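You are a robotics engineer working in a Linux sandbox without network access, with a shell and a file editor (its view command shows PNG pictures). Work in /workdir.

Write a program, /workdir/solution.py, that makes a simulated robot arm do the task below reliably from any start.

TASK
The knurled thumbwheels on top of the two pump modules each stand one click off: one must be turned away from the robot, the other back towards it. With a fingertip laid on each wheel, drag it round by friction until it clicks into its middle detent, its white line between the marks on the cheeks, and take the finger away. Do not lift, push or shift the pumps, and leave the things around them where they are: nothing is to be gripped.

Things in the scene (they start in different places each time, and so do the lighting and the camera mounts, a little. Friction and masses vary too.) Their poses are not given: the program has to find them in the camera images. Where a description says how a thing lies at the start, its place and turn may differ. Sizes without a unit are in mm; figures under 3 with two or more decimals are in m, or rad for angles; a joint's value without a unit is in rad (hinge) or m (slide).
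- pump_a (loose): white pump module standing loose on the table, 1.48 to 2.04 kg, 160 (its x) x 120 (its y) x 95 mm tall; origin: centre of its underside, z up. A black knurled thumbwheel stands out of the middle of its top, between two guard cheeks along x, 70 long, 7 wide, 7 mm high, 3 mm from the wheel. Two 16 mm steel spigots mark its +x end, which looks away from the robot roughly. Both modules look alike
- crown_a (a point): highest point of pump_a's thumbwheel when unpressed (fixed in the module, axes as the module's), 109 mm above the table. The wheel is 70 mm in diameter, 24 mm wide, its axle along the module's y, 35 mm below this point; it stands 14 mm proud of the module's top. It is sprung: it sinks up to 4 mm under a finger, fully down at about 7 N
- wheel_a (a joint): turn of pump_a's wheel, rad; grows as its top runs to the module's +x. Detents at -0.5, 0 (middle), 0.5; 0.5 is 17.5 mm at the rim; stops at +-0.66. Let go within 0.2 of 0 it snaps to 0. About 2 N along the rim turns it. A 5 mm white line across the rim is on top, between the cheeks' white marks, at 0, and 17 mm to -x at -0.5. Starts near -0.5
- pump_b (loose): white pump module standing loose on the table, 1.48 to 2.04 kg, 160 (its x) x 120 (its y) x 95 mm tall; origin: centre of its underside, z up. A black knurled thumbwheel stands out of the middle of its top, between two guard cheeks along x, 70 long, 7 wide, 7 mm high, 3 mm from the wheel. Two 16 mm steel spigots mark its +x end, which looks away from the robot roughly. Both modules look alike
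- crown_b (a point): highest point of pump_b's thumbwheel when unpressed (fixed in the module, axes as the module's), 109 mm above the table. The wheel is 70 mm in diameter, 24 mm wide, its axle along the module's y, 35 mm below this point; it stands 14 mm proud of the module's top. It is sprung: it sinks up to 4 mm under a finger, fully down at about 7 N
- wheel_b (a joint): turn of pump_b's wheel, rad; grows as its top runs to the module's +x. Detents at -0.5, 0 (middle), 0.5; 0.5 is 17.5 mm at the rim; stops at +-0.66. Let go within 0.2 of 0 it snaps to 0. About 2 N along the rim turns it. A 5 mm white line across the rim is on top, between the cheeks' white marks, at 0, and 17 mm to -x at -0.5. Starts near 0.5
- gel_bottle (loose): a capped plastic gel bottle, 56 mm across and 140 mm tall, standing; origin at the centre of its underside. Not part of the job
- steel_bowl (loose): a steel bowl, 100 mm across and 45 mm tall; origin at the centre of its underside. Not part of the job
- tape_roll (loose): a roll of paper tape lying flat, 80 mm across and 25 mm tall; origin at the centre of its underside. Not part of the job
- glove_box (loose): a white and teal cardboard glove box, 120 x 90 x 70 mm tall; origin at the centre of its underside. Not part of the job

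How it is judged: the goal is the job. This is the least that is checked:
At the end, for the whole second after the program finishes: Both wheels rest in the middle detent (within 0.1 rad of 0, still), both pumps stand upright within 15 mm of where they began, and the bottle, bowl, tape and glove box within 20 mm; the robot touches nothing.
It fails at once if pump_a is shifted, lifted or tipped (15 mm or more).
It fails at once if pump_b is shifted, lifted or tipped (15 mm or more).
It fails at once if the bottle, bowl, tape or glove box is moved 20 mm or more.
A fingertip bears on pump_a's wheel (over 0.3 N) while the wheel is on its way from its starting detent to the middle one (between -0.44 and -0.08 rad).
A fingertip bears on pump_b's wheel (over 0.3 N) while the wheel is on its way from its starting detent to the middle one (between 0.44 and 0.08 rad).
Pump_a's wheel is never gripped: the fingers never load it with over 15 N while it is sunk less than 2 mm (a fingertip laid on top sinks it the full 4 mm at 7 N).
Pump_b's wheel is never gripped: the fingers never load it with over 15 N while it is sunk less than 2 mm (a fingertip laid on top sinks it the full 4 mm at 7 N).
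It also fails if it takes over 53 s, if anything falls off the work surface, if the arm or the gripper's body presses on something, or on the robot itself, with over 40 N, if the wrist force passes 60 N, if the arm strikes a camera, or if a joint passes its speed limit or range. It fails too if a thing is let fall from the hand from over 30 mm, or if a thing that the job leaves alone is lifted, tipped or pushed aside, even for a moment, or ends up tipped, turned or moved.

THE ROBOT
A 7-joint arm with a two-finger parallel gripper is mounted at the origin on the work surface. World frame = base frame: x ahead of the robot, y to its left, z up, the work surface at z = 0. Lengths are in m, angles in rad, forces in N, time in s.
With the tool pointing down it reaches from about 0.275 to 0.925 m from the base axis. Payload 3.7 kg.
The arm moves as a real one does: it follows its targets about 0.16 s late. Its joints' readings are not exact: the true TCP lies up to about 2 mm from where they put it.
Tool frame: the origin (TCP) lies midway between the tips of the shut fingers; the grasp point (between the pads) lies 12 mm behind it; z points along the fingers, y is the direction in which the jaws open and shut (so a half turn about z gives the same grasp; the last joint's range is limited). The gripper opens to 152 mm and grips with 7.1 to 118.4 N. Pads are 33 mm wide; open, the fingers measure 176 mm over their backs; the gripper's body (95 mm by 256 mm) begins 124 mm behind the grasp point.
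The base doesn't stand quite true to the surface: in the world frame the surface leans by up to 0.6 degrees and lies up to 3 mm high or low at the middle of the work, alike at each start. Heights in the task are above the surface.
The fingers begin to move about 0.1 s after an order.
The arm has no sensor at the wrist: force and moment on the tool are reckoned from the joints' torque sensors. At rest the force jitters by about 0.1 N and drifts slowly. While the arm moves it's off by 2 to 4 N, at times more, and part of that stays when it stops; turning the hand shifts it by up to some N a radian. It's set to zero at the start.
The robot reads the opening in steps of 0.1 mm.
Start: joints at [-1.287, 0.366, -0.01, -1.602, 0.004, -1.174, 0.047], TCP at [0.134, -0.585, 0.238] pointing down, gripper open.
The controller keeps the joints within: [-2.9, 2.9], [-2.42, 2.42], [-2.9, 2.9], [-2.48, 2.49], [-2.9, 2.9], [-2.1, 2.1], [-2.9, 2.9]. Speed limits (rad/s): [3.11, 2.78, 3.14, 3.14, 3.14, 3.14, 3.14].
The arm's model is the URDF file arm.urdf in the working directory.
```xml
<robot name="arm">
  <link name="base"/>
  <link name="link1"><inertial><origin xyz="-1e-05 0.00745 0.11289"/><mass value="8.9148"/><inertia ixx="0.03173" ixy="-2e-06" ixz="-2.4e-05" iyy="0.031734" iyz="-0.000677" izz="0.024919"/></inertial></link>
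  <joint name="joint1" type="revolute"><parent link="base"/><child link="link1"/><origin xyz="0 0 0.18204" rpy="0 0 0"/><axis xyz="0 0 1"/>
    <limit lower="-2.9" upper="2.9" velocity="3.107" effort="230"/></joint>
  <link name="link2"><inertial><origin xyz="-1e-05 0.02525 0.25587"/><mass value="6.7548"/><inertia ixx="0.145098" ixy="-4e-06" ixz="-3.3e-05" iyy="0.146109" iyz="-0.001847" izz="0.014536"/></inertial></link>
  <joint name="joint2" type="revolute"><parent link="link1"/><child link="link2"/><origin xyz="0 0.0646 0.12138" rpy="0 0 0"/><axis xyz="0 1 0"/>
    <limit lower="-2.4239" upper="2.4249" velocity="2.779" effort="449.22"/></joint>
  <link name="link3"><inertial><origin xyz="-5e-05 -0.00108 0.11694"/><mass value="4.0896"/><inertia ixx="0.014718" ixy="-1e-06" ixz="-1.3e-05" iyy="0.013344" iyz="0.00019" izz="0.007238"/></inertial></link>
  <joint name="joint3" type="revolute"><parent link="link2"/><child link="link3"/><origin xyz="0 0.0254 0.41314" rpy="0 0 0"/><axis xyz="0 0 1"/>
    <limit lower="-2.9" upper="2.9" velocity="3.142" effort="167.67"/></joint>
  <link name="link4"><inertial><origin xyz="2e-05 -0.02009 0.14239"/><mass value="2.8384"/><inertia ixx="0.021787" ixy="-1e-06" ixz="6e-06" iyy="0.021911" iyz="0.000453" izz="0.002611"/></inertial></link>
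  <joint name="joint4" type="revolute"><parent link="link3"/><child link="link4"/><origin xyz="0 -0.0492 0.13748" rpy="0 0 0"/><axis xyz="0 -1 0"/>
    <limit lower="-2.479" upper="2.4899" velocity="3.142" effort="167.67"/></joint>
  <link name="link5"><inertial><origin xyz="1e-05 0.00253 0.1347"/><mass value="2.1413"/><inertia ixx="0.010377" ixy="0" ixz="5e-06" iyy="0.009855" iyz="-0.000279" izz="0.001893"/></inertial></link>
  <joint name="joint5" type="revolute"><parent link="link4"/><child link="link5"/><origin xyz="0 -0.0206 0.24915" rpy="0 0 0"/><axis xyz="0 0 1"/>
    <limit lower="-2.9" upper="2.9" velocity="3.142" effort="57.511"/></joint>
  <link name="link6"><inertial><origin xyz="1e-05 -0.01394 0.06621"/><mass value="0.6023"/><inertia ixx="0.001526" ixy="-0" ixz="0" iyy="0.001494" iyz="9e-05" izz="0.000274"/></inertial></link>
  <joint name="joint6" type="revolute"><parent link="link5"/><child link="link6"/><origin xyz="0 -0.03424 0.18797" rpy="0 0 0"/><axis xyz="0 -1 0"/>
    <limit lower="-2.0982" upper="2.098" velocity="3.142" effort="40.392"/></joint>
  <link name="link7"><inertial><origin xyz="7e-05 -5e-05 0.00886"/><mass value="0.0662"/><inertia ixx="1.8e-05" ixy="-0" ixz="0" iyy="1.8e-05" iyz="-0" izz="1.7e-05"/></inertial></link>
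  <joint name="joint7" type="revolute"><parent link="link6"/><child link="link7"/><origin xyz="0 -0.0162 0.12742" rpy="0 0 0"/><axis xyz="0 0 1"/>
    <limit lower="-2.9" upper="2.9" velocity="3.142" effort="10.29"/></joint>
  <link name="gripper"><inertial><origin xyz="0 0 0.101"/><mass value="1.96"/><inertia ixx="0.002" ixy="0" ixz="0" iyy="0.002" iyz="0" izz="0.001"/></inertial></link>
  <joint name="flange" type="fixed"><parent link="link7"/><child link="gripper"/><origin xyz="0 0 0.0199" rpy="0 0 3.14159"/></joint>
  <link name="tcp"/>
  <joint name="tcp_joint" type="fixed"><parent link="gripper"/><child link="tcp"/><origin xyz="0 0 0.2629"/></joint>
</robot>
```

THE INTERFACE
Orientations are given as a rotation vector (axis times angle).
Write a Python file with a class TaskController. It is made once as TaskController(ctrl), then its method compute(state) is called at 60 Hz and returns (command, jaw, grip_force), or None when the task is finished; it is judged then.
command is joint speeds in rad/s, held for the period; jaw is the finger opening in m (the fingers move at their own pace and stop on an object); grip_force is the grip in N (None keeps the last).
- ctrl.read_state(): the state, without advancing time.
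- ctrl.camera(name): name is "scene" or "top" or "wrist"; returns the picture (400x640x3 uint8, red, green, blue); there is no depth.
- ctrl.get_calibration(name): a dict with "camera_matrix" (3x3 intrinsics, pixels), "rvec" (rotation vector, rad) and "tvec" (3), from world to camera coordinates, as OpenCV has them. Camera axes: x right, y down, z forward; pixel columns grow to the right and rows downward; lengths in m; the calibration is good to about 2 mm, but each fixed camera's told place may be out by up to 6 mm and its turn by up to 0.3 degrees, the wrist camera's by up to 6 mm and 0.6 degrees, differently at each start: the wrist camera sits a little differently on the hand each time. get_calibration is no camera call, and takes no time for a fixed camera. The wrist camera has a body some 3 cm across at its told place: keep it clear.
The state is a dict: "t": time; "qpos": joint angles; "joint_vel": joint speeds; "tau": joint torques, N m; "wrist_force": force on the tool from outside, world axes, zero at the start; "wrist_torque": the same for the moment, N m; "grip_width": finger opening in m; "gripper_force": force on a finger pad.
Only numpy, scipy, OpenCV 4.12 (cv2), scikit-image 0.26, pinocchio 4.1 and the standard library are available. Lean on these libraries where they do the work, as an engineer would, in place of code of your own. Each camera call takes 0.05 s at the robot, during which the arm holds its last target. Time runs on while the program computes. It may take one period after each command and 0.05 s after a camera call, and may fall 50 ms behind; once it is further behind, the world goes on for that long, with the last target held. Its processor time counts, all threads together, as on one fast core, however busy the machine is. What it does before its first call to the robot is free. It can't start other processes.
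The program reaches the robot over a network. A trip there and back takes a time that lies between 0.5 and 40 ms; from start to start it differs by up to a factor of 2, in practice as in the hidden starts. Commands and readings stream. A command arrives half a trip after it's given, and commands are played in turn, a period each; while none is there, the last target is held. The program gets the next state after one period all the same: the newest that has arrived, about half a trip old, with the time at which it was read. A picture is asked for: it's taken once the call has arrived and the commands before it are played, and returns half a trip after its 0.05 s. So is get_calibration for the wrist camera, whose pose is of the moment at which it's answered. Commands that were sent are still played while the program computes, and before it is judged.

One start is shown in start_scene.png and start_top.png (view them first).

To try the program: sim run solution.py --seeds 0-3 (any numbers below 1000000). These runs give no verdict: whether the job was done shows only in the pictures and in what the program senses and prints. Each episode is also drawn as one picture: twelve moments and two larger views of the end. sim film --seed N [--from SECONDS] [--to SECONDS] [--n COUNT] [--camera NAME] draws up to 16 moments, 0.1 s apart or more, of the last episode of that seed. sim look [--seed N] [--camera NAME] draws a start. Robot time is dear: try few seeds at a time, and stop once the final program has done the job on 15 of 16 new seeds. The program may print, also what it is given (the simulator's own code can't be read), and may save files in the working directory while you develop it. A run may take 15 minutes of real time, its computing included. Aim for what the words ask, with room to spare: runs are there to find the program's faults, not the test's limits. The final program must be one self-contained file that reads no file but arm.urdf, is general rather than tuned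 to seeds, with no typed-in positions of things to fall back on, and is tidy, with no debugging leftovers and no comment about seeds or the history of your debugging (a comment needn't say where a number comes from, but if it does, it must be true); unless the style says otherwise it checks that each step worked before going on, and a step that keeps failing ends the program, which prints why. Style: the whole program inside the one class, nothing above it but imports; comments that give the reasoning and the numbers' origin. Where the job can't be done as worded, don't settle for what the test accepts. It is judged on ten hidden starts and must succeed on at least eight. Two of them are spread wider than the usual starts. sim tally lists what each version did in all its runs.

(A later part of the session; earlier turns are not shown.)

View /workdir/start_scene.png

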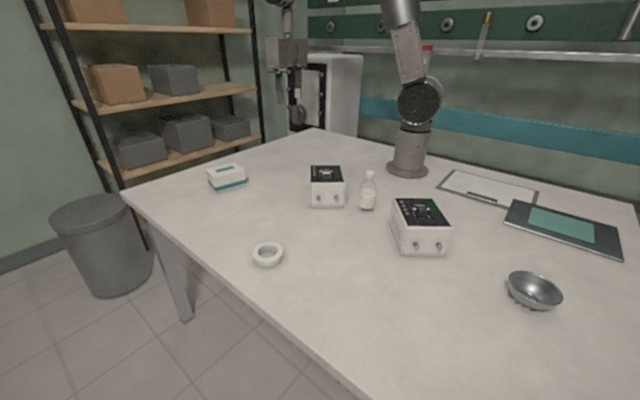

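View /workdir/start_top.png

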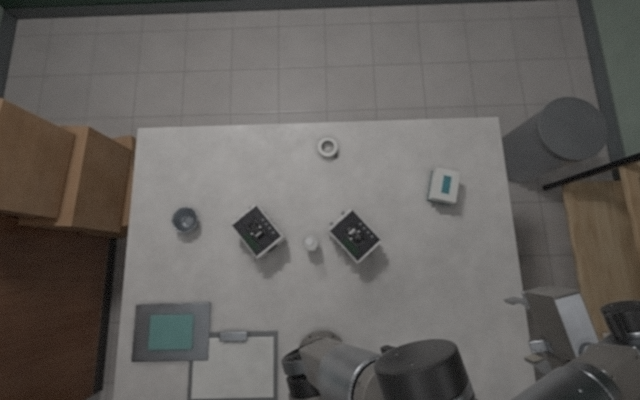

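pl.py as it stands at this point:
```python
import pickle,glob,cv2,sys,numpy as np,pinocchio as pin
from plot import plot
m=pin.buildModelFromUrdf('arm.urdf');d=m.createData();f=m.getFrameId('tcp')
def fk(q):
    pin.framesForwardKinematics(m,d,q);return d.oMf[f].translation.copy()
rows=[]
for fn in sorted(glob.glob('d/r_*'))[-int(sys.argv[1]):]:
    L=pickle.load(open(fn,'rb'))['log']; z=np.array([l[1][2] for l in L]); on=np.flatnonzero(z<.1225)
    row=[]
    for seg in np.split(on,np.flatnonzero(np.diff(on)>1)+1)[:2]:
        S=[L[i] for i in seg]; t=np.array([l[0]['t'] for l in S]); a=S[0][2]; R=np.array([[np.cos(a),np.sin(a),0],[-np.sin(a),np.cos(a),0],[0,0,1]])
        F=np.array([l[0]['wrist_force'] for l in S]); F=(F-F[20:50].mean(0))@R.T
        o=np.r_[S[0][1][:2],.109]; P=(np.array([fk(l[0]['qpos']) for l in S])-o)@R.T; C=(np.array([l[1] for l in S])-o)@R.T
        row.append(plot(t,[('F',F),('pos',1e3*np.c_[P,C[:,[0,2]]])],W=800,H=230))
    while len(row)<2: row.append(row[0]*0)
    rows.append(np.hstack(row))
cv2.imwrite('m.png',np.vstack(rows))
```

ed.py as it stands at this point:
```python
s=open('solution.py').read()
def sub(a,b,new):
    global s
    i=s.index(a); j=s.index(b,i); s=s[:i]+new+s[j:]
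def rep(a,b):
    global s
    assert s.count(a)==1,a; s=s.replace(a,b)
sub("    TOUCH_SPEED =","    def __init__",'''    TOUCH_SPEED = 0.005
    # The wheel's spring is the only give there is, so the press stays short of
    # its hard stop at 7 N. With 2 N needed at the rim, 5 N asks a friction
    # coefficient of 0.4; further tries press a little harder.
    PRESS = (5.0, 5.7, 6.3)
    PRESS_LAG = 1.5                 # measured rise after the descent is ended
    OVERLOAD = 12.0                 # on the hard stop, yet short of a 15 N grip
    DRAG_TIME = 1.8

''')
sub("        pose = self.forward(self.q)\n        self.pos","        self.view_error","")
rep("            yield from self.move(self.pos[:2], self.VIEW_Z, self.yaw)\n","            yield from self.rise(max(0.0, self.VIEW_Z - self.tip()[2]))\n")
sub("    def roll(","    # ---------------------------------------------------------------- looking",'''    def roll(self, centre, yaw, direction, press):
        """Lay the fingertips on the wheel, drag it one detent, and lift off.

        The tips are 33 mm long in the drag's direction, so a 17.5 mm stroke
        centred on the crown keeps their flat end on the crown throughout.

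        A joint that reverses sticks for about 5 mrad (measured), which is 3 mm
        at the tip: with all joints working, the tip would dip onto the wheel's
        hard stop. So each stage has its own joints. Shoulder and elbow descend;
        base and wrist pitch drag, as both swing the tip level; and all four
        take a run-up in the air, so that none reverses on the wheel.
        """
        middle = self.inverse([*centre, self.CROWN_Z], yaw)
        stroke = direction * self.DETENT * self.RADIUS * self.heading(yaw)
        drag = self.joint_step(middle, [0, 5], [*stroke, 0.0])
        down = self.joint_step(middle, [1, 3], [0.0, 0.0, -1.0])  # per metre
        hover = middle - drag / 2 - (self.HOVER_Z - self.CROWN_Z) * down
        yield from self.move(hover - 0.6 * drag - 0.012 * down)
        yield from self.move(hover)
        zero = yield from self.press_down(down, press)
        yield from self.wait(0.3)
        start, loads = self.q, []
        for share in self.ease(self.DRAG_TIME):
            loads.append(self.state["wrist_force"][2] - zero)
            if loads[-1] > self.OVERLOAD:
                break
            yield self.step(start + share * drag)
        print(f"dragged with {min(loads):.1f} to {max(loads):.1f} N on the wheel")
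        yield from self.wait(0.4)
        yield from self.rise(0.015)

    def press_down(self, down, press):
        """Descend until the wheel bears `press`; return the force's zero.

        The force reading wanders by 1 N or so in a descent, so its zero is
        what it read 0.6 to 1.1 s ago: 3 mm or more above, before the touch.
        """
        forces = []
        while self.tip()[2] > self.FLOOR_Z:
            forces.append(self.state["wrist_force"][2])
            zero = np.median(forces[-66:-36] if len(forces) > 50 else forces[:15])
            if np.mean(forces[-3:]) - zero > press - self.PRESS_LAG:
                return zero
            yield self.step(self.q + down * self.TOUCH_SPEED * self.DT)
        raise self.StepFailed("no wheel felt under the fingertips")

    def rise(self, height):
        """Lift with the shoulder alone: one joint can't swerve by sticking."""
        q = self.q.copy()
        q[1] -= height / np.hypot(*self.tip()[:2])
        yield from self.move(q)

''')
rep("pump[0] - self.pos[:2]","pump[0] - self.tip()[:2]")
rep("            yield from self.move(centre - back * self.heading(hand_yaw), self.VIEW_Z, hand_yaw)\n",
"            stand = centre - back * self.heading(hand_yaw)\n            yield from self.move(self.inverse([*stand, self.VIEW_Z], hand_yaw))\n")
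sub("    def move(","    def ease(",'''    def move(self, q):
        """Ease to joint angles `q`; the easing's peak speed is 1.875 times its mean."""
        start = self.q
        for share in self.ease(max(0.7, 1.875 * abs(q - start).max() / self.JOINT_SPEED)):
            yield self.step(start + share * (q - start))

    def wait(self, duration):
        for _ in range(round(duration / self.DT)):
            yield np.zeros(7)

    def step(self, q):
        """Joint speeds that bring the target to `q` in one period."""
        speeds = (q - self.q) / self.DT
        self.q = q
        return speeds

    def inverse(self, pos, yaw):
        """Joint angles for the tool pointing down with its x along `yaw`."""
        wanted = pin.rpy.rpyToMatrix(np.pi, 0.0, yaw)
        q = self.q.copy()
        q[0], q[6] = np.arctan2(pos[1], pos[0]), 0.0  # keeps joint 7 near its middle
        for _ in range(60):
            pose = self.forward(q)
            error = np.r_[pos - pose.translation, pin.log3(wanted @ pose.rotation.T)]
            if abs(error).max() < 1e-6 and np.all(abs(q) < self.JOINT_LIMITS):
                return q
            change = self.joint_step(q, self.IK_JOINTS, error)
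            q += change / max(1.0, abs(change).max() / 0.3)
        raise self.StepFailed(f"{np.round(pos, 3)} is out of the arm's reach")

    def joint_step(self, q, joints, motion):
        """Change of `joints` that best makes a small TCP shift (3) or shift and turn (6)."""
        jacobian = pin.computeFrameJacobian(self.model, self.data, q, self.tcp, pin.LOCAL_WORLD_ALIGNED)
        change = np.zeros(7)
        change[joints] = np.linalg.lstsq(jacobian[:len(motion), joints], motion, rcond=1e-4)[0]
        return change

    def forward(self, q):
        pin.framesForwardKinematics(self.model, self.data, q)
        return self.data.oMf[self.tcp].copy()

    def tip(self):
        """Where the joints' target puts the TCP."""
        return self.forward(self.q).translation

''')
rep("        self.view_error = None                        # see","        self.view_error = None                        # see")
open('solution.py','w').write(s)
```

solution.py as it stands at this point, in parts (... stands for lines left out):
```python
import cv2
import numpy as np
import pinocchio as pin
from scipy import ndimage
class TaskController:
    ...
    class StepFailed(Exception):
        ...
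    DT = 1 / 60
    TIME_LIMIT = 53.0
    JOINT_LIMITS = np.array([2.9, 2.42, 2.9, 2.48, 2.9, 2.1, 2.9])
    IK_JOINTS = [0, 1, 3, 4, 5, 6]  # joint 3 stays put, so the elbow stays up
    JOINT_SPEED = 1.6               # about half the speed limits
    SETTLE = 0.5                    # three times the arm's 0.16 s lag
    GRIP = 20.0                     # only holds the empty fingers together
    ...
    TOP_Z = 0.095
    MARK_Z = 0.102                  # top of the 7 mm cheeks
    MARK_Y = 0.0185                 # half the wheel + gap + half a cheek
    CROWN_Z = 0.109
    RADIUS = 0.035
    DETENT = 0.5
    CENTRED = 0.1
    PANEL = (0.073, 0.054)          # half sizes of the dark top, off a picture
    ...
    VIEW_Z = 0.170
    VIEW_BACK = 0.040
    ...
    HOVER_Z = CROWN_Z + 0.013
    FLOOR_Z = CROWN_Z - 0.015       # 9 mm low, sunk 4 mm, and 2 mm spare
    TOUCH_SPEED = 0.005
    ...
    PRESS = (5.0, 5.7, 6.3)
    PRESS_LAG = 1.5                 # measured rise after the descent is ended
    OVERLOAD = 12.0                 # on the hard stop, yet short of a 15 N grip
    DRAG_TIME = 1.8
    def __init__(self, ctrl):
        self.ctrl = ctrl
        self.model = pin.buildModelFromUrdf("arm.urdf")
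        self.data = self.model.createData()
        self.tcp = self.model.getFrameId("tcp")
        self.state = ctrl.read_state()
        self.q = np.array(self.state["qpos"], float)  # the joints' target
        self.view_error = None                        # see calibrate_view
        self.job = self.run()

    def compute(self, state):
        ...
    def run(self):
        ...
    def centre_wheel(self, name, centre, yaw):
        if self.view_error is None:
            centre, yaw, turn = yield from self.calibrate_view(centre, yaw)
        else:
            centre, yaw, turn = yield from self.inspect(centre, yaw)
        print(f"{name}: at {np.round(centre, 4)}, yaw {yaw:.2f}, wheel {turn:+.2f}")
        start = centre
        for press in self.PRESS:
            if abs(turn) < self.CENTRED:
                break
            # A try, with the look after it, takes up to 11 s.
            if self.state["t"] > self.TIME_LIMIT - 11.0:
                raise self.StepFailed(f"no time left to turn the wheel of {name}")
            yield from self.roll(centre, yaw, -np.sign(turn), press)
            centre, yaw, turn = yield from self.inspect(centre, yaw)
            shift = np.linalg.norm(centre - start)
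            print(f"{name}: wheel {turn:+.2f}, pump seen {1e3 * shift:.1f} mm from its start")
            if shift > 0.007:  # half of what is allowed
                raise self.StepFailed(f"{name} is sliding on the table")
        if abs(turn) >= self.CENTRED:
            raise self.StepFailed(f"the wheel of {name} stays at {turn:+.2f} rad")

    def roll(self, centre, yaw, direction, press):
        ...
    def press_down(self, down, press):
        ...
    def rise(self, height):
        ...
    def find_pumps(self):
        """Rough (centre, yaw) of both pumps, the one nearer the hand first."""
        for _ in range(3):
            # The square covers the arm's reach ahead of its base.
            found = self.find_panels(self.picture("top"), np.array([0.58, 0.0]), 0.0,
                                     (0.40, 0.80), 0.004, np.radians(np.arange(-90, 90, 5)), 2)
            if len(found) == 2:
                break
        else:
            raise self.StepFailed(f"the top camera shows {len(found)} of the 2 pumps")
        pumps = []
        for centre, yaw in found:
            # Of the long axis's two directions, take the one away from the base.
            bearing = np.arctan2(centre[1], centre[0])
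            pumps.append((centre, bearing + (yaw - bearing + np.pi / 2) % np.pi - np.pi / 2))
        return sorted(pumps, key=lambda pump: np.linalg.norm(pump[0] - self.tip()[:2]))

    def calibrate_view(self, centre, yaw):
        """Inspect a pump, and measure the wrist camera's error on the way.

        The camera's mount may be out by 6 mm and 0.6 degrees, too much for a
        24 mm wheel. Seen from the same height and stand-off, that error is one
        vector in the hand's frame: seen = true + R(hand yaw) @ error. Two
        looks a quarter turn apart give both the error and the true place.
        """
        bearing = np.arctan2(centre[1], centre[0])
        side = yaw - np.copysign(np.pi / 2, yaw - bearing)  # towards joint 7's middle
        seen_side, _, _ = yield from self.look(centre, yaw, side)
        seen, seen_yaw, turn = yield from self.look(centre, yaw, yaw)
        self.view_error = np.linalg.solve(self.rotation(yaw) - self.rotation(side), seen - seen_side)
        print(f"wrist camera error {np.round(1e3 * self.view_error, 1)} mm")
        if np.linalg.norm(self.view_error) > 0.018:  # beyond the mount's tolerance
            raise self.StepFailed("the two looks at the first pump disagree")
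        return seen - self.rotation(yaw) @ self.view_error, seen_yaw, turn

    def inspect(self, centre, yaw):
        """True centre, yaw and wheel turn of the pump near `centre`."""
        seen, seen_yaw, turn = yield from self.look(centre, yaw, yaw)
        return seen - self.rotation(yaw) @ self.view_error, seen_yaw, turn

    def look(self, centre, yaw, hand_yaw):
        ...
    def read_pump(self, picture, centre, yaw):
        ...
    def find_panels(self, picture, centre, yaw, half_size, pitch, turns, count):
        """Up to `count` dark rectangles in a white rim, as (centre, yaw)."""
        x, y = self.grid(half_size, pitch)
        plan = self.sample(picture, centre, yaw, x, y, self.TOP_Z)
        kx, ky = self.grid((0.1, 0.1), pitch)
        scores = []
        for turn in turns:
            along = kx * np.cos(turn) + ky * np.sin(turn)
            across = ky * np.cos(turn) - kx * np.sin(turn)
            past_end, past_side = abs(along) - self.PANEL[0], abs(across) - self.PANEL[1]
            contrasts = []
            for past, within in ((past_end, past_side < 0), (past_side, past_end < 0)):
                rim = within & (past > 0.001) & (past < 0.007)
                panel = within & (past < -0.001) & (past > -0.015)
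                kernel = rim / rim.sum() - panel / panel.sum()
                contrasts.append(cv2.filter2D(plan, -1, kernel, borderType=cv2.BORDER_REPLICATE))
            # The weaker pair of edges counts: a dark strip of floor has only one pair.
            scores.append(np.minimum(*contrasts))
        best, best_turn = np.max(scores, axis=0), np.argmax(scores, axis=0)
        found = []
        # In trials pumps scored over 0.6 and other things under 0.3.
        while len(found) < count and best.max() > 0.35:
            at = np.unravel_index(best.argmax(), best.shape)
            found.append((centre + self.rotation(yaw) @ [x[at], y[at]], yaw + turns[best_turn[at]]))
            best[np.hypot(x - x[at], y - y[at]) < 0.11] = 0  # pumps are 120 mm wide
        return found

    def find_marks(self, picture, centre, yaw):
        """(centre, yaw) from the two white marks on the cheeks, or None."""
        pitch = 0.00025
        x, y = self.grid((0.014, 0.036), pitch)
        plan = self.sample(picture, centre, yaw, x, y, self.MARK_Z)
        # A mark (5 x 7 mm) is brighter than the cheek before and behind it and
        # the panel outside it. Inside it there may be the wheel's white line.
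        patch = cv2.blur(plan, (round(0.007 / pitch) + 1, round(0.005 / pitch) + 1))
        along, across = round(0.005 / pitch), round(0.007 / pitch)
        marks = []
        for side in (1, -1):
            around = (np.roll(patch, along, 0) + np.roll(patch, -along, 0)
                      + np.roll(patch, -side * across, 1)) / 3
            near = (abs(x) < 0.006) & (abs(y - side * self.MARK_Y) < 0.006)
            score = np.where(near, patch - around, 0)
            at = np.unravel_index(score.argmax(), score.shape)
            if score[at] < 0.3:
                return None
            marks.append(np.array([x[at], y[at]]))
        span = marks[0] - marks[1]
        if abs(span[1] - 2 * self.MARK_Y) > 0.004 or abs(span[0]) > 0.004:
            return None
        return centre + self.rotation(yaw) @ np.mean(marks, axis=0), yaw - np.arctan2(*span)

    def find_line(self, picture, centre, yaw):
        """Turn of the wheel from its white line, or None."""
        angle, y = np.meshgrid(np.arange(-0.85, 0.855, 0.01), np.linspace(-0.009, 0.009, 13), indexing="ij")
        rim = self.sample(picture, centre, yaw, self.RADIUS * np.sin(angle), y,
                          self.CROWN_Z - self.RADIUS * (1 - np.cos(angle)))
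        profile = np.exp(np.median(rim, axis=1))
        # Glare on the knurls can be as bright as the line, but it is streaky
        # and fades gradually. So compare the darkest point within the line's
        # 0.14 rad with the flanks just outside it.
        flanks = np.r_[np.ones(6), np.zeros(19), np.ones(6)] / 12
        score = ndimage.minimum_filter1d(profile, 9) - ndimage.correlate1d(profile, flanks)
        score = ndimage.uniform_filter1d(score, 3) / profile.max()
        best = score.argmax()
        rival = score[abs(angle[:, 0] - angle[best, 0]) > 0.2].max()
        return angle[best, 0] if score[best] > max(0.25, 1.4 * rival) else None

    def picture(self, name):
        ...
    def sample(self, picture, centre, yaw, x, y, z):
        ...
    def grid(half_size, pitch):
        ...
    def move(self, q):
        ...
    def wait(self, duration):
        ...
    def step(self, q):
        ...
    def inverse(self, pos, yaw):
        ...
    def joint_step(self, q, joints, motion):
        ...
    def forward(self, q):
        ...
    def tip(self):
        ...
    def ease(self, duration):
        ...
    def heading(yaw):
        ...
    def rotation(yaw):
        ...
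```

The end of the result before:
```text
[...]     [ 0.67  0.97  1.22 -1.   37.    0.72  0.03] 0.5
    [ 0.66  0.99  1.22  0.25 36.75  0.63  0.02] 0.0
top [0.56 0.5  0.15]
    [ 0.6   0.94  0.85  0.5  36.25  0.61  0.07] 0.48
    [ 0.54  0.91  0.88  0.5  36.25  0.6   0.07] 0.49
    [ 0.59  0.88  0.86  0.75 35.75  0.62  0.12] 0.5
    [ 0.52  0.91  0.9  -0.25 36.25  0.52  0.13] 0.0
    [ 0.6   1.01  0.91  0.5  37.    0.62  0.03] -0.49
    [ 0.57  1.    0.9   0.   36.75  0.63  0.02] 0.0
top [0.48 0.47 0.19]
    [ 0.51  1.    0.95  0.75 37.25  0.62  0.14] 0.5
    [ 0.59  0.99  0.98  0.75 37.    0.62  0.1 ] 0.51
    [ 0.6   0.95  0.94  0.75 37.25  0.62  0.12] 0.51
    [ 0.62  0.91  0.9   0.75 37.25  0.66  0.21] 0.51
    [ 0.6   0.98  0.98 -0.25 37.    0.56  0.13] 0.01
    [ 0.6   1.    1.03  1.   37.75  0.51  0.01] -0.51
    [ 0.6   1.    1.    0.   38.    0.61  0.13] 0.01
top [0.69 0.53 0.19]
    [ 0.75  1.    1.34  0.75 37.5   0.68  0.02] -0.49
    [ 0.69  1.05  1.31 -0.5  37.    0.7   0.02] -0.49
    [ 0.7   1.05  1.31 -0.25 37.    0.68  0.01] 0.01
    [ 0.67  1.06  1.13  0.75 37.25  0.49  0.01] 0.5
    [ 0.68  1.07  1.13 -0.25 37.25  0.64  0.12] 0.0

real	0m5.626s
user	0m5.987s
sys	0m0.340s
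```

```bash
cd /workdir; cat > ed3.py <<'E'
exec(open('ed.py').read().split('sub("    TOUCH')[0])
rep("        # In trials pumps scored over 0.6 and other things under 0.3.\n        while len(found) < count and best.max() > 0.35:","        # Measured scores: pumps 0.47 or more, other things up to 0.25.\n        while len(found) < count and best.max() > 0.28:")
rep("# The square covers the arm's reach ahead of its base.","# The search covers 0.18 to 0.98 m ahead and 0.8 m to each side.")
rep("takes up to 11 s.","takes up to 12 s."); rep("TIME_LIMIT - 11.0","TIME_LIMIT - 12.0")
rep("        return angle[best, 0] if","        # Measured scores: the line 0.46 or more, glare up to 0.21.\n        return angle[best, 0] if")
rep("            if score[at] < 0.3:","            if score[at] < 0.3:  # marks measured 0.7 or more")
rep("        self.view_error = None                        # see","        self.view_error = None                        # see")
rep('''        seen, seen_yaw, turn = yield from self.look(centre, yaw, yaw)
        self.view_error''','''        seen, seen_yaw, turn = yield from self.look(centre, yaw, yaw)
        self.view_error''')
rep("# beyond the mount's tolerance","# twice the mount's 9 mm at this range")
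open('solution.py','w').write(s)
E
python ed3.py; sed -n 1,160p solution.py; sim run solution.py --seeds 100-107 | grep -v drawn
```

```text
import cv2
import numpy as np
import pinocchio as pin
from scipy import ndimage


class TaskController:
    """Clicks the thumbwheel of each of two pumps into its middle detent.

    The top camera finds the pumps roughly; the wrist camera finds the cheek
    marks and reads the white line; the wheel's height is found by touch. The
    flat end of the shut fingers then rolls the wheel as a rack does a pinion,
    and the wrist camera reads the line again. The job is one generator that
    yields a joint-speed command per period. Units are m, rad, N and s.
    """

    class StepFailed(Exception):
        """A step did not work; the message says why."""

    # Robot, from its description.
    DT = 1 / 60
    TIME_LIMIT = 53.0
    JOINT_LIMITS = np.array([2.9, 2.42, 2.9, 2.48, 2.9, 2.1, 2.9])
    IK_JOINTS = [0, 1, 3, 4, 5, 6]  # joint 3 stays put, so the elbow stays up
    JOINT_SPEED = 1.6               # about half the speed limits
    SETTLE = 0.5                    # three times the arm's 0.16 s lag
    GRIP = 20.0                     # only holds the empty fingers together

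    # Pump, from the task's description.
    TOP_Z = 0.095
    MARK_Z = 0.102                  # top of the 7 mm cheeks
    MARK_Y = 0.0185                 # half the wheel + gap + half a cheek
    CROWN_Z = 0.109
    RADIUS = 0.035
    DETENT = 0.5
    CENTRED = 0.1
    PANEL = (0.073, 0.054)          # half sizes of the dark top, off a picture

    # Looking: the fingertips stay 30 mm above the tallest thing (the bottle)
    # and stand back from the wheel so that they don't hide it.
    VIEW_Z = 0.170
    VIEW_BACK = 0.040

    # Touching. The surface's offset (3 mm) and lean (4 mm at 0.4 m from the
    # middle) and the TCP's error (2 mm) put the crown up to 9 mm high or low.
    HOVER_Z = CROWN_Z + 0.013
    FLOOR_Z = CROWN_Z - 0.015       # 9 mm low, sunk 4 mm, and 2 mm spare
    TOUCH_SPEED = 0.005
    # The wheel's spring is the only give there is, so the press stays short of
    # its hard stop at 7 N. With 2 N needed at the rim, 5 N asks a friction
    # coefficient of 0.4; further tries press a little harder.
    PRESS = (5.0, 5.7, 6.3)
    PRESS_LAG = 1.5                 # measured rise after the descent is ended
    OVERLOAD = 12.0                 # on the hard stop, yet short of a 15 N grip
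    DRAG_TIME = 1.8

    def __init__(self, ctrl):
        self.ctrl = ctrl
        self.model = pin.buildModelFromUrdf("arm.urdf")
        self.data = self.model.createData()
        self.tcp = self.model.getFrameId("tcp")
        self.state = ctrl.read_state()
        self.q = np.array(self.state["qpos"], float)  # the joints' target
        self.view_error = None                        # see calibrate_view
        self.job = self.run()

    def compute(self, state):
        self.state = state
        speeds = next(self.job, None)
        return None if speeds is None else (speeds, 0.0, self.GRIP)

    # ---------------------------------------------------------------- the job

    def run(self):
        try:
            for number, (centre, yaw) in enumerate(self.find_pumps(), 1):
                yield from self.centre_wheel(f"pump {number}", centre, yaw)
            print("done: both wheels seen in the middle detent")
        except self.StepFailed as failure:
            print(f"stopped: {failure}")
            yield from self.rise(max(0.0, self.VIEW_Z - self.tip()[2]))
            yield from self.wait(self.SETTLE)

    def centre_wheel(self, name, centre, yaw):
        if self.view_error is None:
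            centre, yaw, turn = yield from self.calibrate_view(centre, yaw)
        else:
            centre, yaw, turn = yield from self.inspect(centre, yaw)
        print(f"{name}: at {np.round(centre, 4)}, yaw {yaw:.2f}, wheel {turn:+.2f}")
        start = centre
        for press in self.PRESS:
            if abs(turn) < self.CENTRED:
                break
            # A try, with the look after it, takes up to 12 s.
            if self.state["t"] > self.TIME_LIMIT - 12.0:
                raise self.StepFailed(f"no time left to turn the wheel of {name}")
            yield from self.roll(centre, yaw, -np.sign(turn), press)
            centre, yaw, turn = yield from self.inspect(centre, yaw)
            shift = np.linalg.norm(centre - start)
            print(f"{name}: wheel {turn:+.2f}, pump seen {1e3 * shift:.1f} mm from its start")
            if shift > 0.007:  # half of what is allowed
                raise self.StepFailed(f"{name} is sliding on the table")
        if abs(turn) >= self.CENTRED:
            raise self.StepFailed(f"the wheel of {name} stays at {turn:+.2f} rad")

    def roll(self, centre, yaw, direction, press):
        """Lay the fingertips on the wheel, drag it one detent, and lift off.

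        The tips are 33 mm long in the drag's direction, so a 17.5 mm stroke
        centred on the crown keeps their flat end on the crown throughout.

        A joint that reverses sticks for about 5 mrad (measured), which is 3 mm
        at the tip: with all joints working, the tip would dip onto the wheel's
        hard stop. So each stage has its own joints. Shoulder and elbow descend;
        base and wrist pitch drag, as both swing the tip level; and all four
        take a run-up in the air, so that none reverses on the wheel.
        """
        middle = self.inverse([*centre, self.CROWN_Z], yaw)
        stroke = direction * self.DETENT * self.RADIUS * self.heading(yaw)
        drag = self.joint_step(middle, [0, 5], [*stroke, 0.0])
        down = self.joint_step(middle, [1, 3], [0.0, 0.0, -1.0])  # per metre
        hover = middle - drag / 2 - (self.HOVER_Z - self.CROWN_Z) * down
        yield from self.move(hover - 0.6 * drag - 0.012 * down)
        yield from self.move(hover)
        zero = yield from self.press_down(down, press)
        yield from self.wait(0.3)
        start, loads = self.q, []
        for share in self.ease(self.DRAG_TIME):
            loads.append(self.state["wrist_force"][2] - zero)
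            if loads[-1] > self.OVERLOAD:
                break
            yield self.step(start + share * drag)
        print(f"dragged with {min(loads):.1f} to {max(loads):.1f} N on the wheel")
        yield from self.wait(0.4)
        yield from self.rise(0.015)

    def press_down(self, down, press):
        """Descend until the wheel bears `press`; return the force's zero.

        The force reading wanders by 1 N or so in a descent, so its zero is
        what it read 0.6 to 1.1 s ago: 3 mm or more above, before the touch.
        """
        forces = []
        while self.tip()[2] > self.FLOOR_Z:
            forces.append(self.state["wrist_force"][2])
            zero = np.median(forces[-66:-36] if len(forces) > 50 else forces[:15])
            if np.mean(forces[-3:]) - zero > press - self.PRESS_LAG:
                return zero
            yield self.step(self.q + down * self.TOUCH_SPEED * self.DT)
        raise self.StepFailed("no wheel felt under the fingertips")

    def rise(self, height):
        """Lift with the shoulder alone: one joint can't swerve by sticking."""
        q = self.q.copy()
        q[1] -= height / np.hypot(*self.tip()[:2])
        yield from self.move(q)

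    # ---------------------------------------------------------------- looking

    def find_pumps(self):
seed 100: ran (28.35 s, 0.19 s of it while the program computed)
  peaks (forces smoothed over 0.04 s; joint_speed as a share of its limit): {'wrist_N': 7.21, 'joint_speed': 0.51}
  printed:
    wrist camera error [-4.6 -0.5] mm
    pump 1: at [ 0.6062 -0.278 ], yaw 0.77, wheel +0.49
    dragged with 3.6 to 5.5 N on the wheel
    pump 1: wheel +0.00, pump seen 0.0 mm from its start
    pump 2: at [0.5242 0.2639], yaw -0.84, wheel -0.50
    dragged with 3.8 to 5.8 N on the wheel
    pump 2: wheel +0.00, pump seen 0.3 mm from its start
    done: both wheels seen in the middle detent
seed 101: ran (26.31 s, 0.19 s of it while the program computed)
  peaks (forces smoothed over 0.04 s; joint_speed as a share of its limit): {'wrist_N': 7.12, 'joint_speed': 0.5}
  printed:
    wrist camera error [-4.5 -1.1] mm
    pump 1: at [ 0.5652 -0.211 ], yaw 0.09, wheel -0.50
    dragged with 2.7 to 5.1 N on the wheel
    pump 1: wheel +0.01, pump seen 0.2 mm from its start
    pump 2: at [0.5843 0.2122], yaw 0.18, wheel +0.50
    dragged with 4.3 to 5.8 N on the wheel
    pump 2: wheel +0.00, pump seen 1.1 mm from its start
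    done: both wheels seen in the middle detent
seed 102: ran (27.05 s, 0.22 s of it while the program computed)
  peaks (forces smoothed over 0.04 s; joint_speed as a share of its limit): {'wrist_N': 6.33, 'joint_speed': 0.5}
  printed:
    wrist camera error [ 1.9 -0.2] mm
    pump 1: at [ 0.459  -0.2728], yaw 0.17, wheel +0.48
    dragged with 3.3 to 5.1 N on the wheel
    pump 1: wheel +0.01, pump seen 0.5 mm from its start
    pump 2: at [0.6122 0.3404], yaw -0.32, wheel -0.48
    dragged with 2.8 to 4.8 N on the wheel
    pump 2: wheel +0.00, pump seen 0.4 mm from its start
    done: both wheels seen in the middle detent
seed 103: ran (26.87 s, 0.23 s of it while the program computed)
  peaks (forces smoothed over 0.04 s; joint_speed as a share of its limit): {'wrist_N': 6.51, 'joint_speed': 0.5}
  printed:
    wrist camera error [-4.1 -3.3] mm
    pump 1: at [ 0.5227 -0.2616], yaw 0.48, wheel -0.49
    dragged with 4.4 to 5.5 N on the wheel
    pump 1: wheel +0.00, pump seen 1.8 mm from its start
    pump 2: at [0.4535 0.1073], yaw 0.20, wheel +0.50
    dragged with 3.6 to 4.7 N on the wheel
    pump 2: wheel +0.00, pump seen 0.2 mm from its start
    done: both wheels seen in the middle detent
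seed 104: ran (27.02 s, 0.19 s of it while the program computed)
  peaks (forces smoothed over 0.04 s; joint_speed as a share of its limit): {'wrist_N': 7.31, 'joint_speed': 0.5}
  printed:
    wrist camera error [-3.9  0.1] mm
    pump 1: at [ 0.5871 -0.2292], yaw -0.27, wheel +0.50
    dragged with 3.3 to 5.3 N on the wheel
    pump 1: wheel +0.00, pump seen 0.3 mm from its start
    pump 2: at [0.6265 0.2248], yaw -0.45, wheel -0.50
    dragged with 4.3 to 5.9 N on the wheel
    pump 2: wheel +0.00, pump seen 1.0 mm from its start
    done: both wheels seen in the middle detent
seed 105: ran (26.51 s, 0.16 s of it while the program computed)
  peaks (forces smoothed over 0.04 s; joint_speed as a share of its limit): {'wrist_N': 6.48, 'joint_speed': 0.5}
  printed:
    wrist camera error [ 0.3 -5.2] mm
    pump 1: at [ 0.553  -0.2421], yaw 0.19, wheel +0.50
    dragged with 3.6 to 5.5 N on the wheel
    pump 1: wheel +0.00, pump seen 0.2 mm from its start
    pump 2: at [0.5868 0.219 ], yaw 0.07, wheel -0.49
    dragged with 4.7 to 6.1 N on the wheel
    pump 2: wheel +0.00, pump seen 0.8 mm from its start
    done: both wheels seen in the middle detent
seed 106: ran (27.19 s, 0.19 s of it while the program computed)
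  peaks (forces smoothed over 0.04 s; joint_speed as a share of its limit): {'wrist_N': 6.28, 'joint_speed': 0.5}
  printed:
    wrist camera error [-0.9 -0.4] mm
    pump 1: at [ 0.5211 -0.2913], yaw 0.24, wheel -0.49
    dragged with 4.0 to 5.4 N on the wheel
    pump 1: wheel +0.00, pump seen 0.2 mm from its start
    pump 2: at [0.6929 0.1272], yaw -0.46, wheel +0.50
    dragged with 3.5 to 5.4 N on the wheel
    pump 2: wheel +0.00, pump seen 0.4 mm from its start
    done: both wheels seen in the middle detent
seed 107: ran (27.94 s, 0.18 s of it while the program computed)
  peaks (forces smoothed over 0.04 s; joint_speed as a share of its limit): {'wrist_N': 7.02, 'joint_speed': 0.5}
  printed:
    wrist camera error [ 0.3 -0.6] mm
    pump 1: at [ 0.4984 -0.2315], yaw 1.00, wheel +0.48
    dragged with 3.9 to 6.2 N on the wheel
    pump 1: wheel +0.00, pump seen 0.2 mm from its start
    pump 2: at [0.5441 0.1315], yaw -0.19, wheel -0.49
    dragged with 3.4 to 5.4 N on the wheel
    pump 2: wheel +0.00, pump seen 0.0 mm from its start
    done: both wheels seen in the middle detent
8 run
```

```bash
cd /workdir; cat solution.py tail.py > dev.py; sim run dev.py --seeds 103 | grep -v drawn; python pl.py 1; python -c "
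import pickle,glob,numpy as np,cv2
from solution import TaskController as T
s=T.__new__(T)
D=pickle.load(open(sorted(glob.glob('d/r_*'))[-1],'rb'))
for r in D['reads']: print(r)
x,y=s.grid((.2,.3),.001); c=D['reads'][1][3][0]
A=[np.exp(s.sample((np.log(D['pics'][i][1].astype(np.float32)+5),D['pics'][i][2]),c,0,x,y,0.095)) for i in (2,3)]
B=[np.exp(s.sample((np.log(D['pics'][i][1].astype(np.float32)+5),D['pics'][i][2]),c,0,x,y,0.0)) for i in (2,3)]
im=np.hstack([np.dstack([a[0],a[1],a[1]]) for a in (A,B)]).clip(0,255).astype(np.uint8)
m=cv2.imread('m.png'); cv2.imwrite('m.png',np.vstack([m,cv2.resize(im,(1600,534))]))
"
```

View /workdir/m.png

```text
seed 103: ran (26.77 s, 0.12 s of it while the program computed)
  peaks (forces smoothed over 0.04 s; joint_speed as a share of its limit): {'wrist_N': 6.55, 'joint_speed': 0.5}
  printed:
    wrist camera error [-4.1 -3.3] mm
    pump 1: at [ 0.5227 -0.2616], yaw 0.48, wheel -0.49
    dragged with 4.4 to 5.7 N on the wheel
    pump 1: wheel +0.00, pump seen 0.6 mm from its start
    pump 2: at [0.4535 0.1073], yaw 0.20, wheel +0.50
    dragged with 4.1 to 5.1 N on the wheel
    pump 2: wheel +0.01, pump seen 0.2 mm from its start
    done: both wheels seen in the middle detent
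1 run
(1, array([ 0.52 , -0.252]), np.float64(0.5235987755982987), (array([ 0.51784853, -0.25974768]), np.float64(0.4886921905584121), np.float64(-0.48999999999999966)))
(2, array([ 0.52 , -0.252]), np.float64(0.5235987755982987), (array([ 0.52087083, -0.26650833]), np.float64(0.48308042311995175), np.float64(-0.48999999999999966)))
(3, array([ 0.52274001, -0.26161685]), np.float64(0.48308042311995175), (array([ 0.52086529, -0.26584671]), np.float64(0.48988303927476057), np.float64(7.771561172376096e-16)))
(4, array([0.456, 0.12 ]), np.float64(0.17453292519943275), (array([0.45006396, 0.10335022]), np.float64(0.19601749749922825), np.float64(0.5000000000000012)))
(5, array([0.45349339, 0.10730741]), np.float64(0.19601749749922825), (array([0.45025167, 0.10309538]), np.float64(0.19601749749922825), np.float64(0.010000000000000786)))
```

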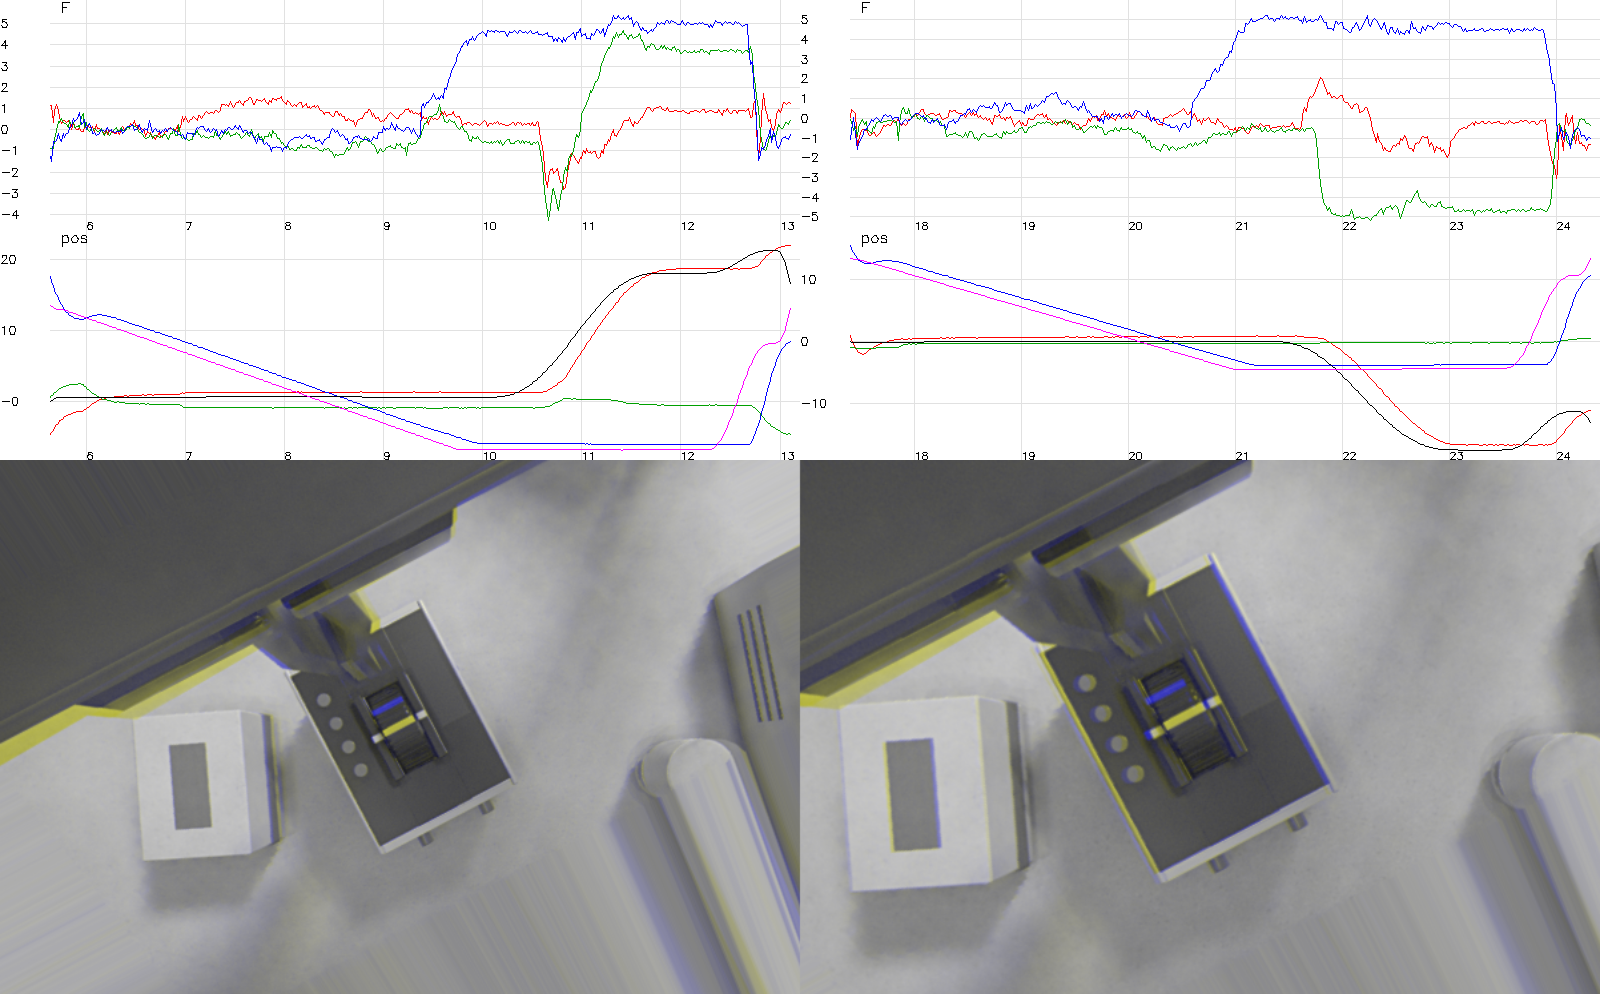

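```bash
cd /workdir; sim run solution.py --seeds 108-115 > out.txt; grep -v -e drawn -e printed out.txt; sim tally solution.py; python - <<'E'
import cv2,numpy as np,glob
T=[]
for s in range(100,116):
    f=sorted(glob.glob(f'pics/film_*_{s}.png'),key=lambda n:int(n.split('_')[1]))[0]
    im=cv2.imread(f); T.append(np.hstack([im[760:980,230:410],cv2.resize(im[780:1060,660:1120],(361,220))]))
T+= [T[0]*0]*2
cv2.imwrite('m.png',np.vstack([np.hstack(T[i:i+3]) for i in range(0,18,3)]))
E
```

View /workdir/m.png

```text
seed 108: ran (26.66 s, 0.13 s of it while the program computed)
  peaks (forces smoothed over 0.04 s; joint_speed as a share of its limit): {'wrist_N': 6.66, 'joint_speed': 0.5}
    wrist camera error [-4.4  0.4] mm
    pump 1: at [ 0.4754 -0.3388], yaw 0.11, wheel +0.49
    dragged with 4.3 to 6.0 N on the wheel
    pump 1: wheel +0.00, pump seen 0.2 mm from its start
    pump 2: at [0.5474 0.3328], yaw 0.34, wheel -0.49
    dragged with 2.1 to 5.2 N on the wheel
    pump 2: wheel +0.00, pump seen 0.5 mm from its start
    done: both wheels seen in the middle detent
seed 109: ran (26.94 s, 0.16 s of it while the program computed)
  peaks (forces smoothed over 0.04 s; joint_speed as a share of its limit): {'wrist_N': 6.12, 'joint_speed': 0.5}
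    wrist camera error [ 1. -7.] mm
    pump 1: at [ 0.551  -0.2692], yaw -0.42, wheel -0.49
    dragged with 4.1 to 5.8 N on the wheel
    pump 1: wheel +0.00, pump seen 0.2 mm from its start
    pump 2: at [0.5449 0.1448], yaw 0.21, wheel +0.50
    dragged with 3.5 to 4.9 N on the wheel
    pump 2: wheel +0.00, pump seen 0.2 mm from its start
    done: both wheels seen in the middle detent
seed 110: ran (26.43 s, 0.2 s of it while the program computed)
  peaks (forces smoothed over 0.04 s; joint_speed as a share of its limit): {'wrist_N': 7.1, 'joint_speed': 0.5}
    wrist camera error [-4.3 -0.7] mm
    pump 1: at [ 0.4695 -0.177 ], yaw 0.30, wheel -0.50
    dragged with 2.9 to 4.4 N on the wheel
    pump 1: wheel +0.00, pump seen 0.4 mm from its start
    pump 2: at [0.6692 0.1792], yaw 0.09, wheel +0.50
    dragged with 3.5 to 5.8 N on the wheel
    pump 2: wheel +0.00, pump seen 0.8 mm from its start
    done: both wheels seen in the middle detent
seed 111: ran (26.75 s, 0.23 s of it while the program computed)
  peaks (forces smoothed over 0.04 s; joint_speed as a share of its limit): {'wrist_N': 6.4, 'joint_speed': 0.5}
    wrist camera error [-1.9 -0.9] mm
    pump 1: at [ 0.6339 -0.3227], yaw 0.18, wheel +0.50
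    dragged with 3.4 to 4.9 N on the wheel
    pump 1: wheel +0.00, pump seen 0.2 mm from its start
    pump 2: at [0.4188 0.1001], yaw -0.03, wheel -0.49
    dragged with 3.5 to 4.6 N on the wheel
    pump 2: wheel +0.00, pump seen 0.2 mm from its start
    done: both wheels seen in the middle detent
seed 112: ran (27.62 s, 0.19 s of it while the program computed)
  peaks (forces smoothed over 0.04 s; joint_speed as a share of its limit): {'wrist_N': 7.66, 'joint_speed': 0.5}
    wrist camera error [ 0.3 -3.7] mm
    pump 1: at [ 0.5403 -0.278 ], yaw -0.66, wheel +0.50
    dragged with 4.0 to 5.4 N on the wheel
    pump 1: wheel +0.00, pump seen 1.0 mm from its start
    pump 2: at [0.5081 0.2199], yaw -1.01, wheel -0.50
    dragged with 4.3 to 5.6 N on the wheel
    pump 2: wheel +0.01, pump seen 0.3 mm from its start
    done: both wheels seen in the middle detent
seed 113: ran (26.5 s, 0.22 s of it while the program computed)
  peaks (forces smoothed over 0.04 s; joint_speed as a share of its limit): {'wrist_N': 7.68, 'joint_speed': 0.5}
    wrist camera error [ 4.6 -2.9] mm
    pump 1: at [ 0.6077 -0.1489], yaw -0.42, wheel +0.50
    dragged with 3.6 to 4.8 N on the wheel
    pump 1: wheel +0.01, pump seen 0.2 mm from its start
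    pump 2: at [0.6065 0.2669], yaw 0.56, wheel -0.50
    dragged with 4.0 to 5.3 N on the wheel
    pump 2: wheel +0.00, pump seen 0.3 mm from its start
    done: both wheels seen in the middle detent
seed 114: ran (26.67 s, 0.24 s of it while the program computed)
  peaks (forces smoothed over 0.04 s; joint_speed as a share of its limit): {'wrist_N': 6.47, 'joint_speed': 0.5}
    wrist camera error [-2.1  0.1] mm
    pump 1: at [ 0.6049 -0.2457], yaw -0.09, wheel -0.48
    dragged with 4.3 to 6.1 N on the wheel
    pump 1: wheel +0.00, pump seen 0.6 mm from its start
    pump 2: at [0.5609 0.0763], yaw 0.06, wheel +0.49
    dragged with 4.3 to 6.2 N on the wheel
    pump 2: wheel +0.00, pump seen 0.7 mm from its start
    done: both wheels seen in the middle detent
seed 115: ran (26.92 s, 0.21 s of it while the program computed)
  peaks (forces smoothed over 0.04 s; joint_speed as a share of its limit): {'wrist_N': 6.18, 'joint_speed': 0.5}
    wrist camera error [3.6 0.6] mm
    pump 1: at [ 0.4418 -0.3596], yaw 0.01, wheel -0.48
    dragged with 4.4 to 5.8 N on the wheel
    pump 1: wheel +0.00, pump seen 0.3 mm from its start
    pump 2: at [0.5678 0.1453], yaw -0.08, wheel +0.49
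    dragged with 2.8 to 5.2 N on the wheel
    pump 2: wheel -0.01, pump seen 0.5 mm from its start
    done: both wheels seen in the middle detent
8 run
version 1, probe0.py: 2 runs, on seeds 0-1; peak wrist force 0 N, highest fall 0 mm, largest shift of a thing to be left alone 0 mm
version 2, probe1.py: 2 runs, on seeds 0-1; peak wrist force 5 N, highest fall 0 mm, largest shift of a thing to be left alone 0 mm
version 3, dev.py: 2 runs, on seeds 0-1; peak wrist force 32 N, highest fall 0 mm, largest shift of a thing to be left alone 8 mm
version 4, dev.py: 8 runs, on seeds 0-7; peak wrist force 8 N, highest fall 0 mm, largest shift of a thing to be left alone 0 mm
version 5, solution.py as it stands: 16 runs, on seeds 100-115; peak wrist force 8 N, highest fall 0 mm, largest shift of a thing to be left alone 2 mm
version 6, dev.py: 1 runs, on seeds 103; peak wrist force 6 N, highest fall 0 mm, largest shift of a thing to be left alone 1 mm
```

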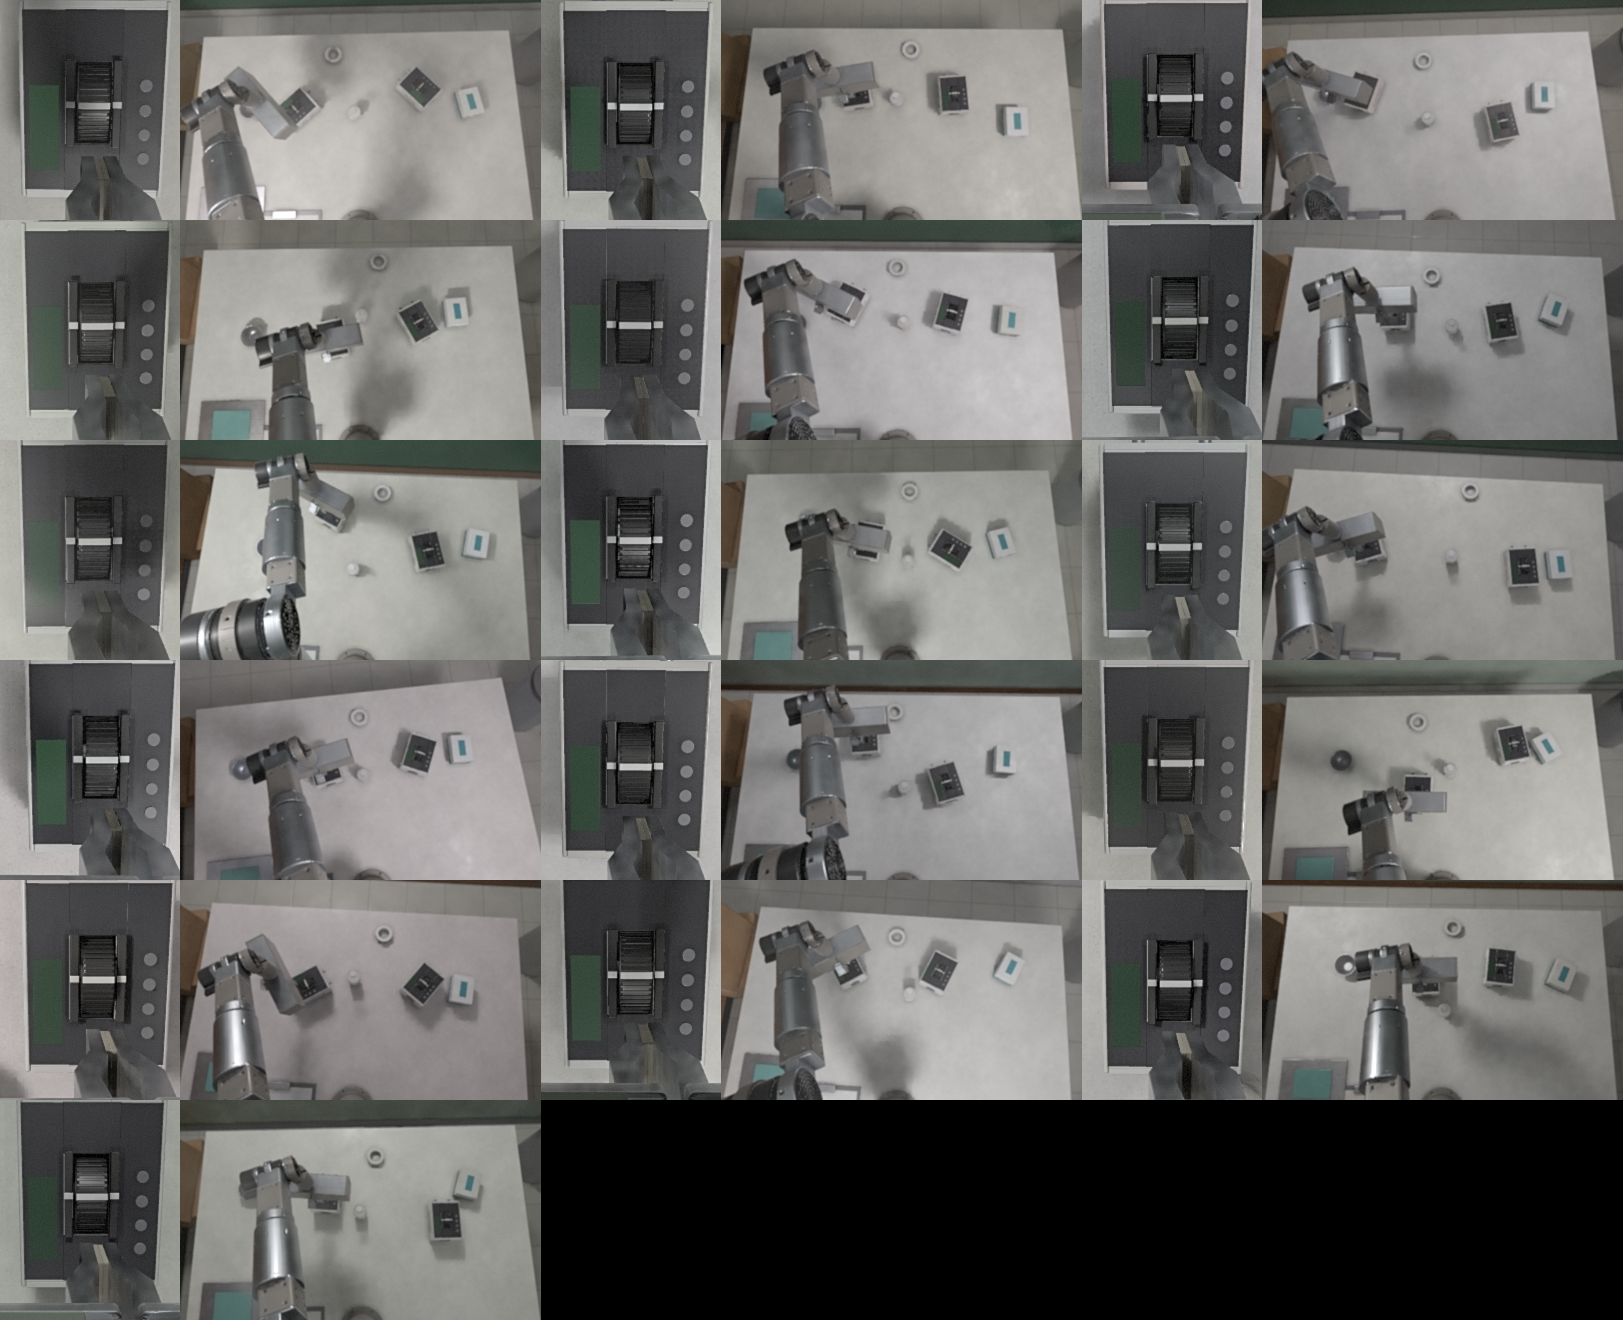

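```bash
cd /workdir; rm -rf d __pycache__ ed*.py g.py kin.py marg.py off.py pl.py plot.py v.py tail.py dev.py probe?.py m*.png out.txt; ls; sim tally solution.py | grep stands
```

```text
arm.urdf
pics
solution.py
start_scene.png
start_top.png
version 5, solution.py as it stands: 16 runs, on seeds 100-115; peak wrist force 8 N, highest fall 0 mm, largest shift of a thing to be left alone 2 mm
```

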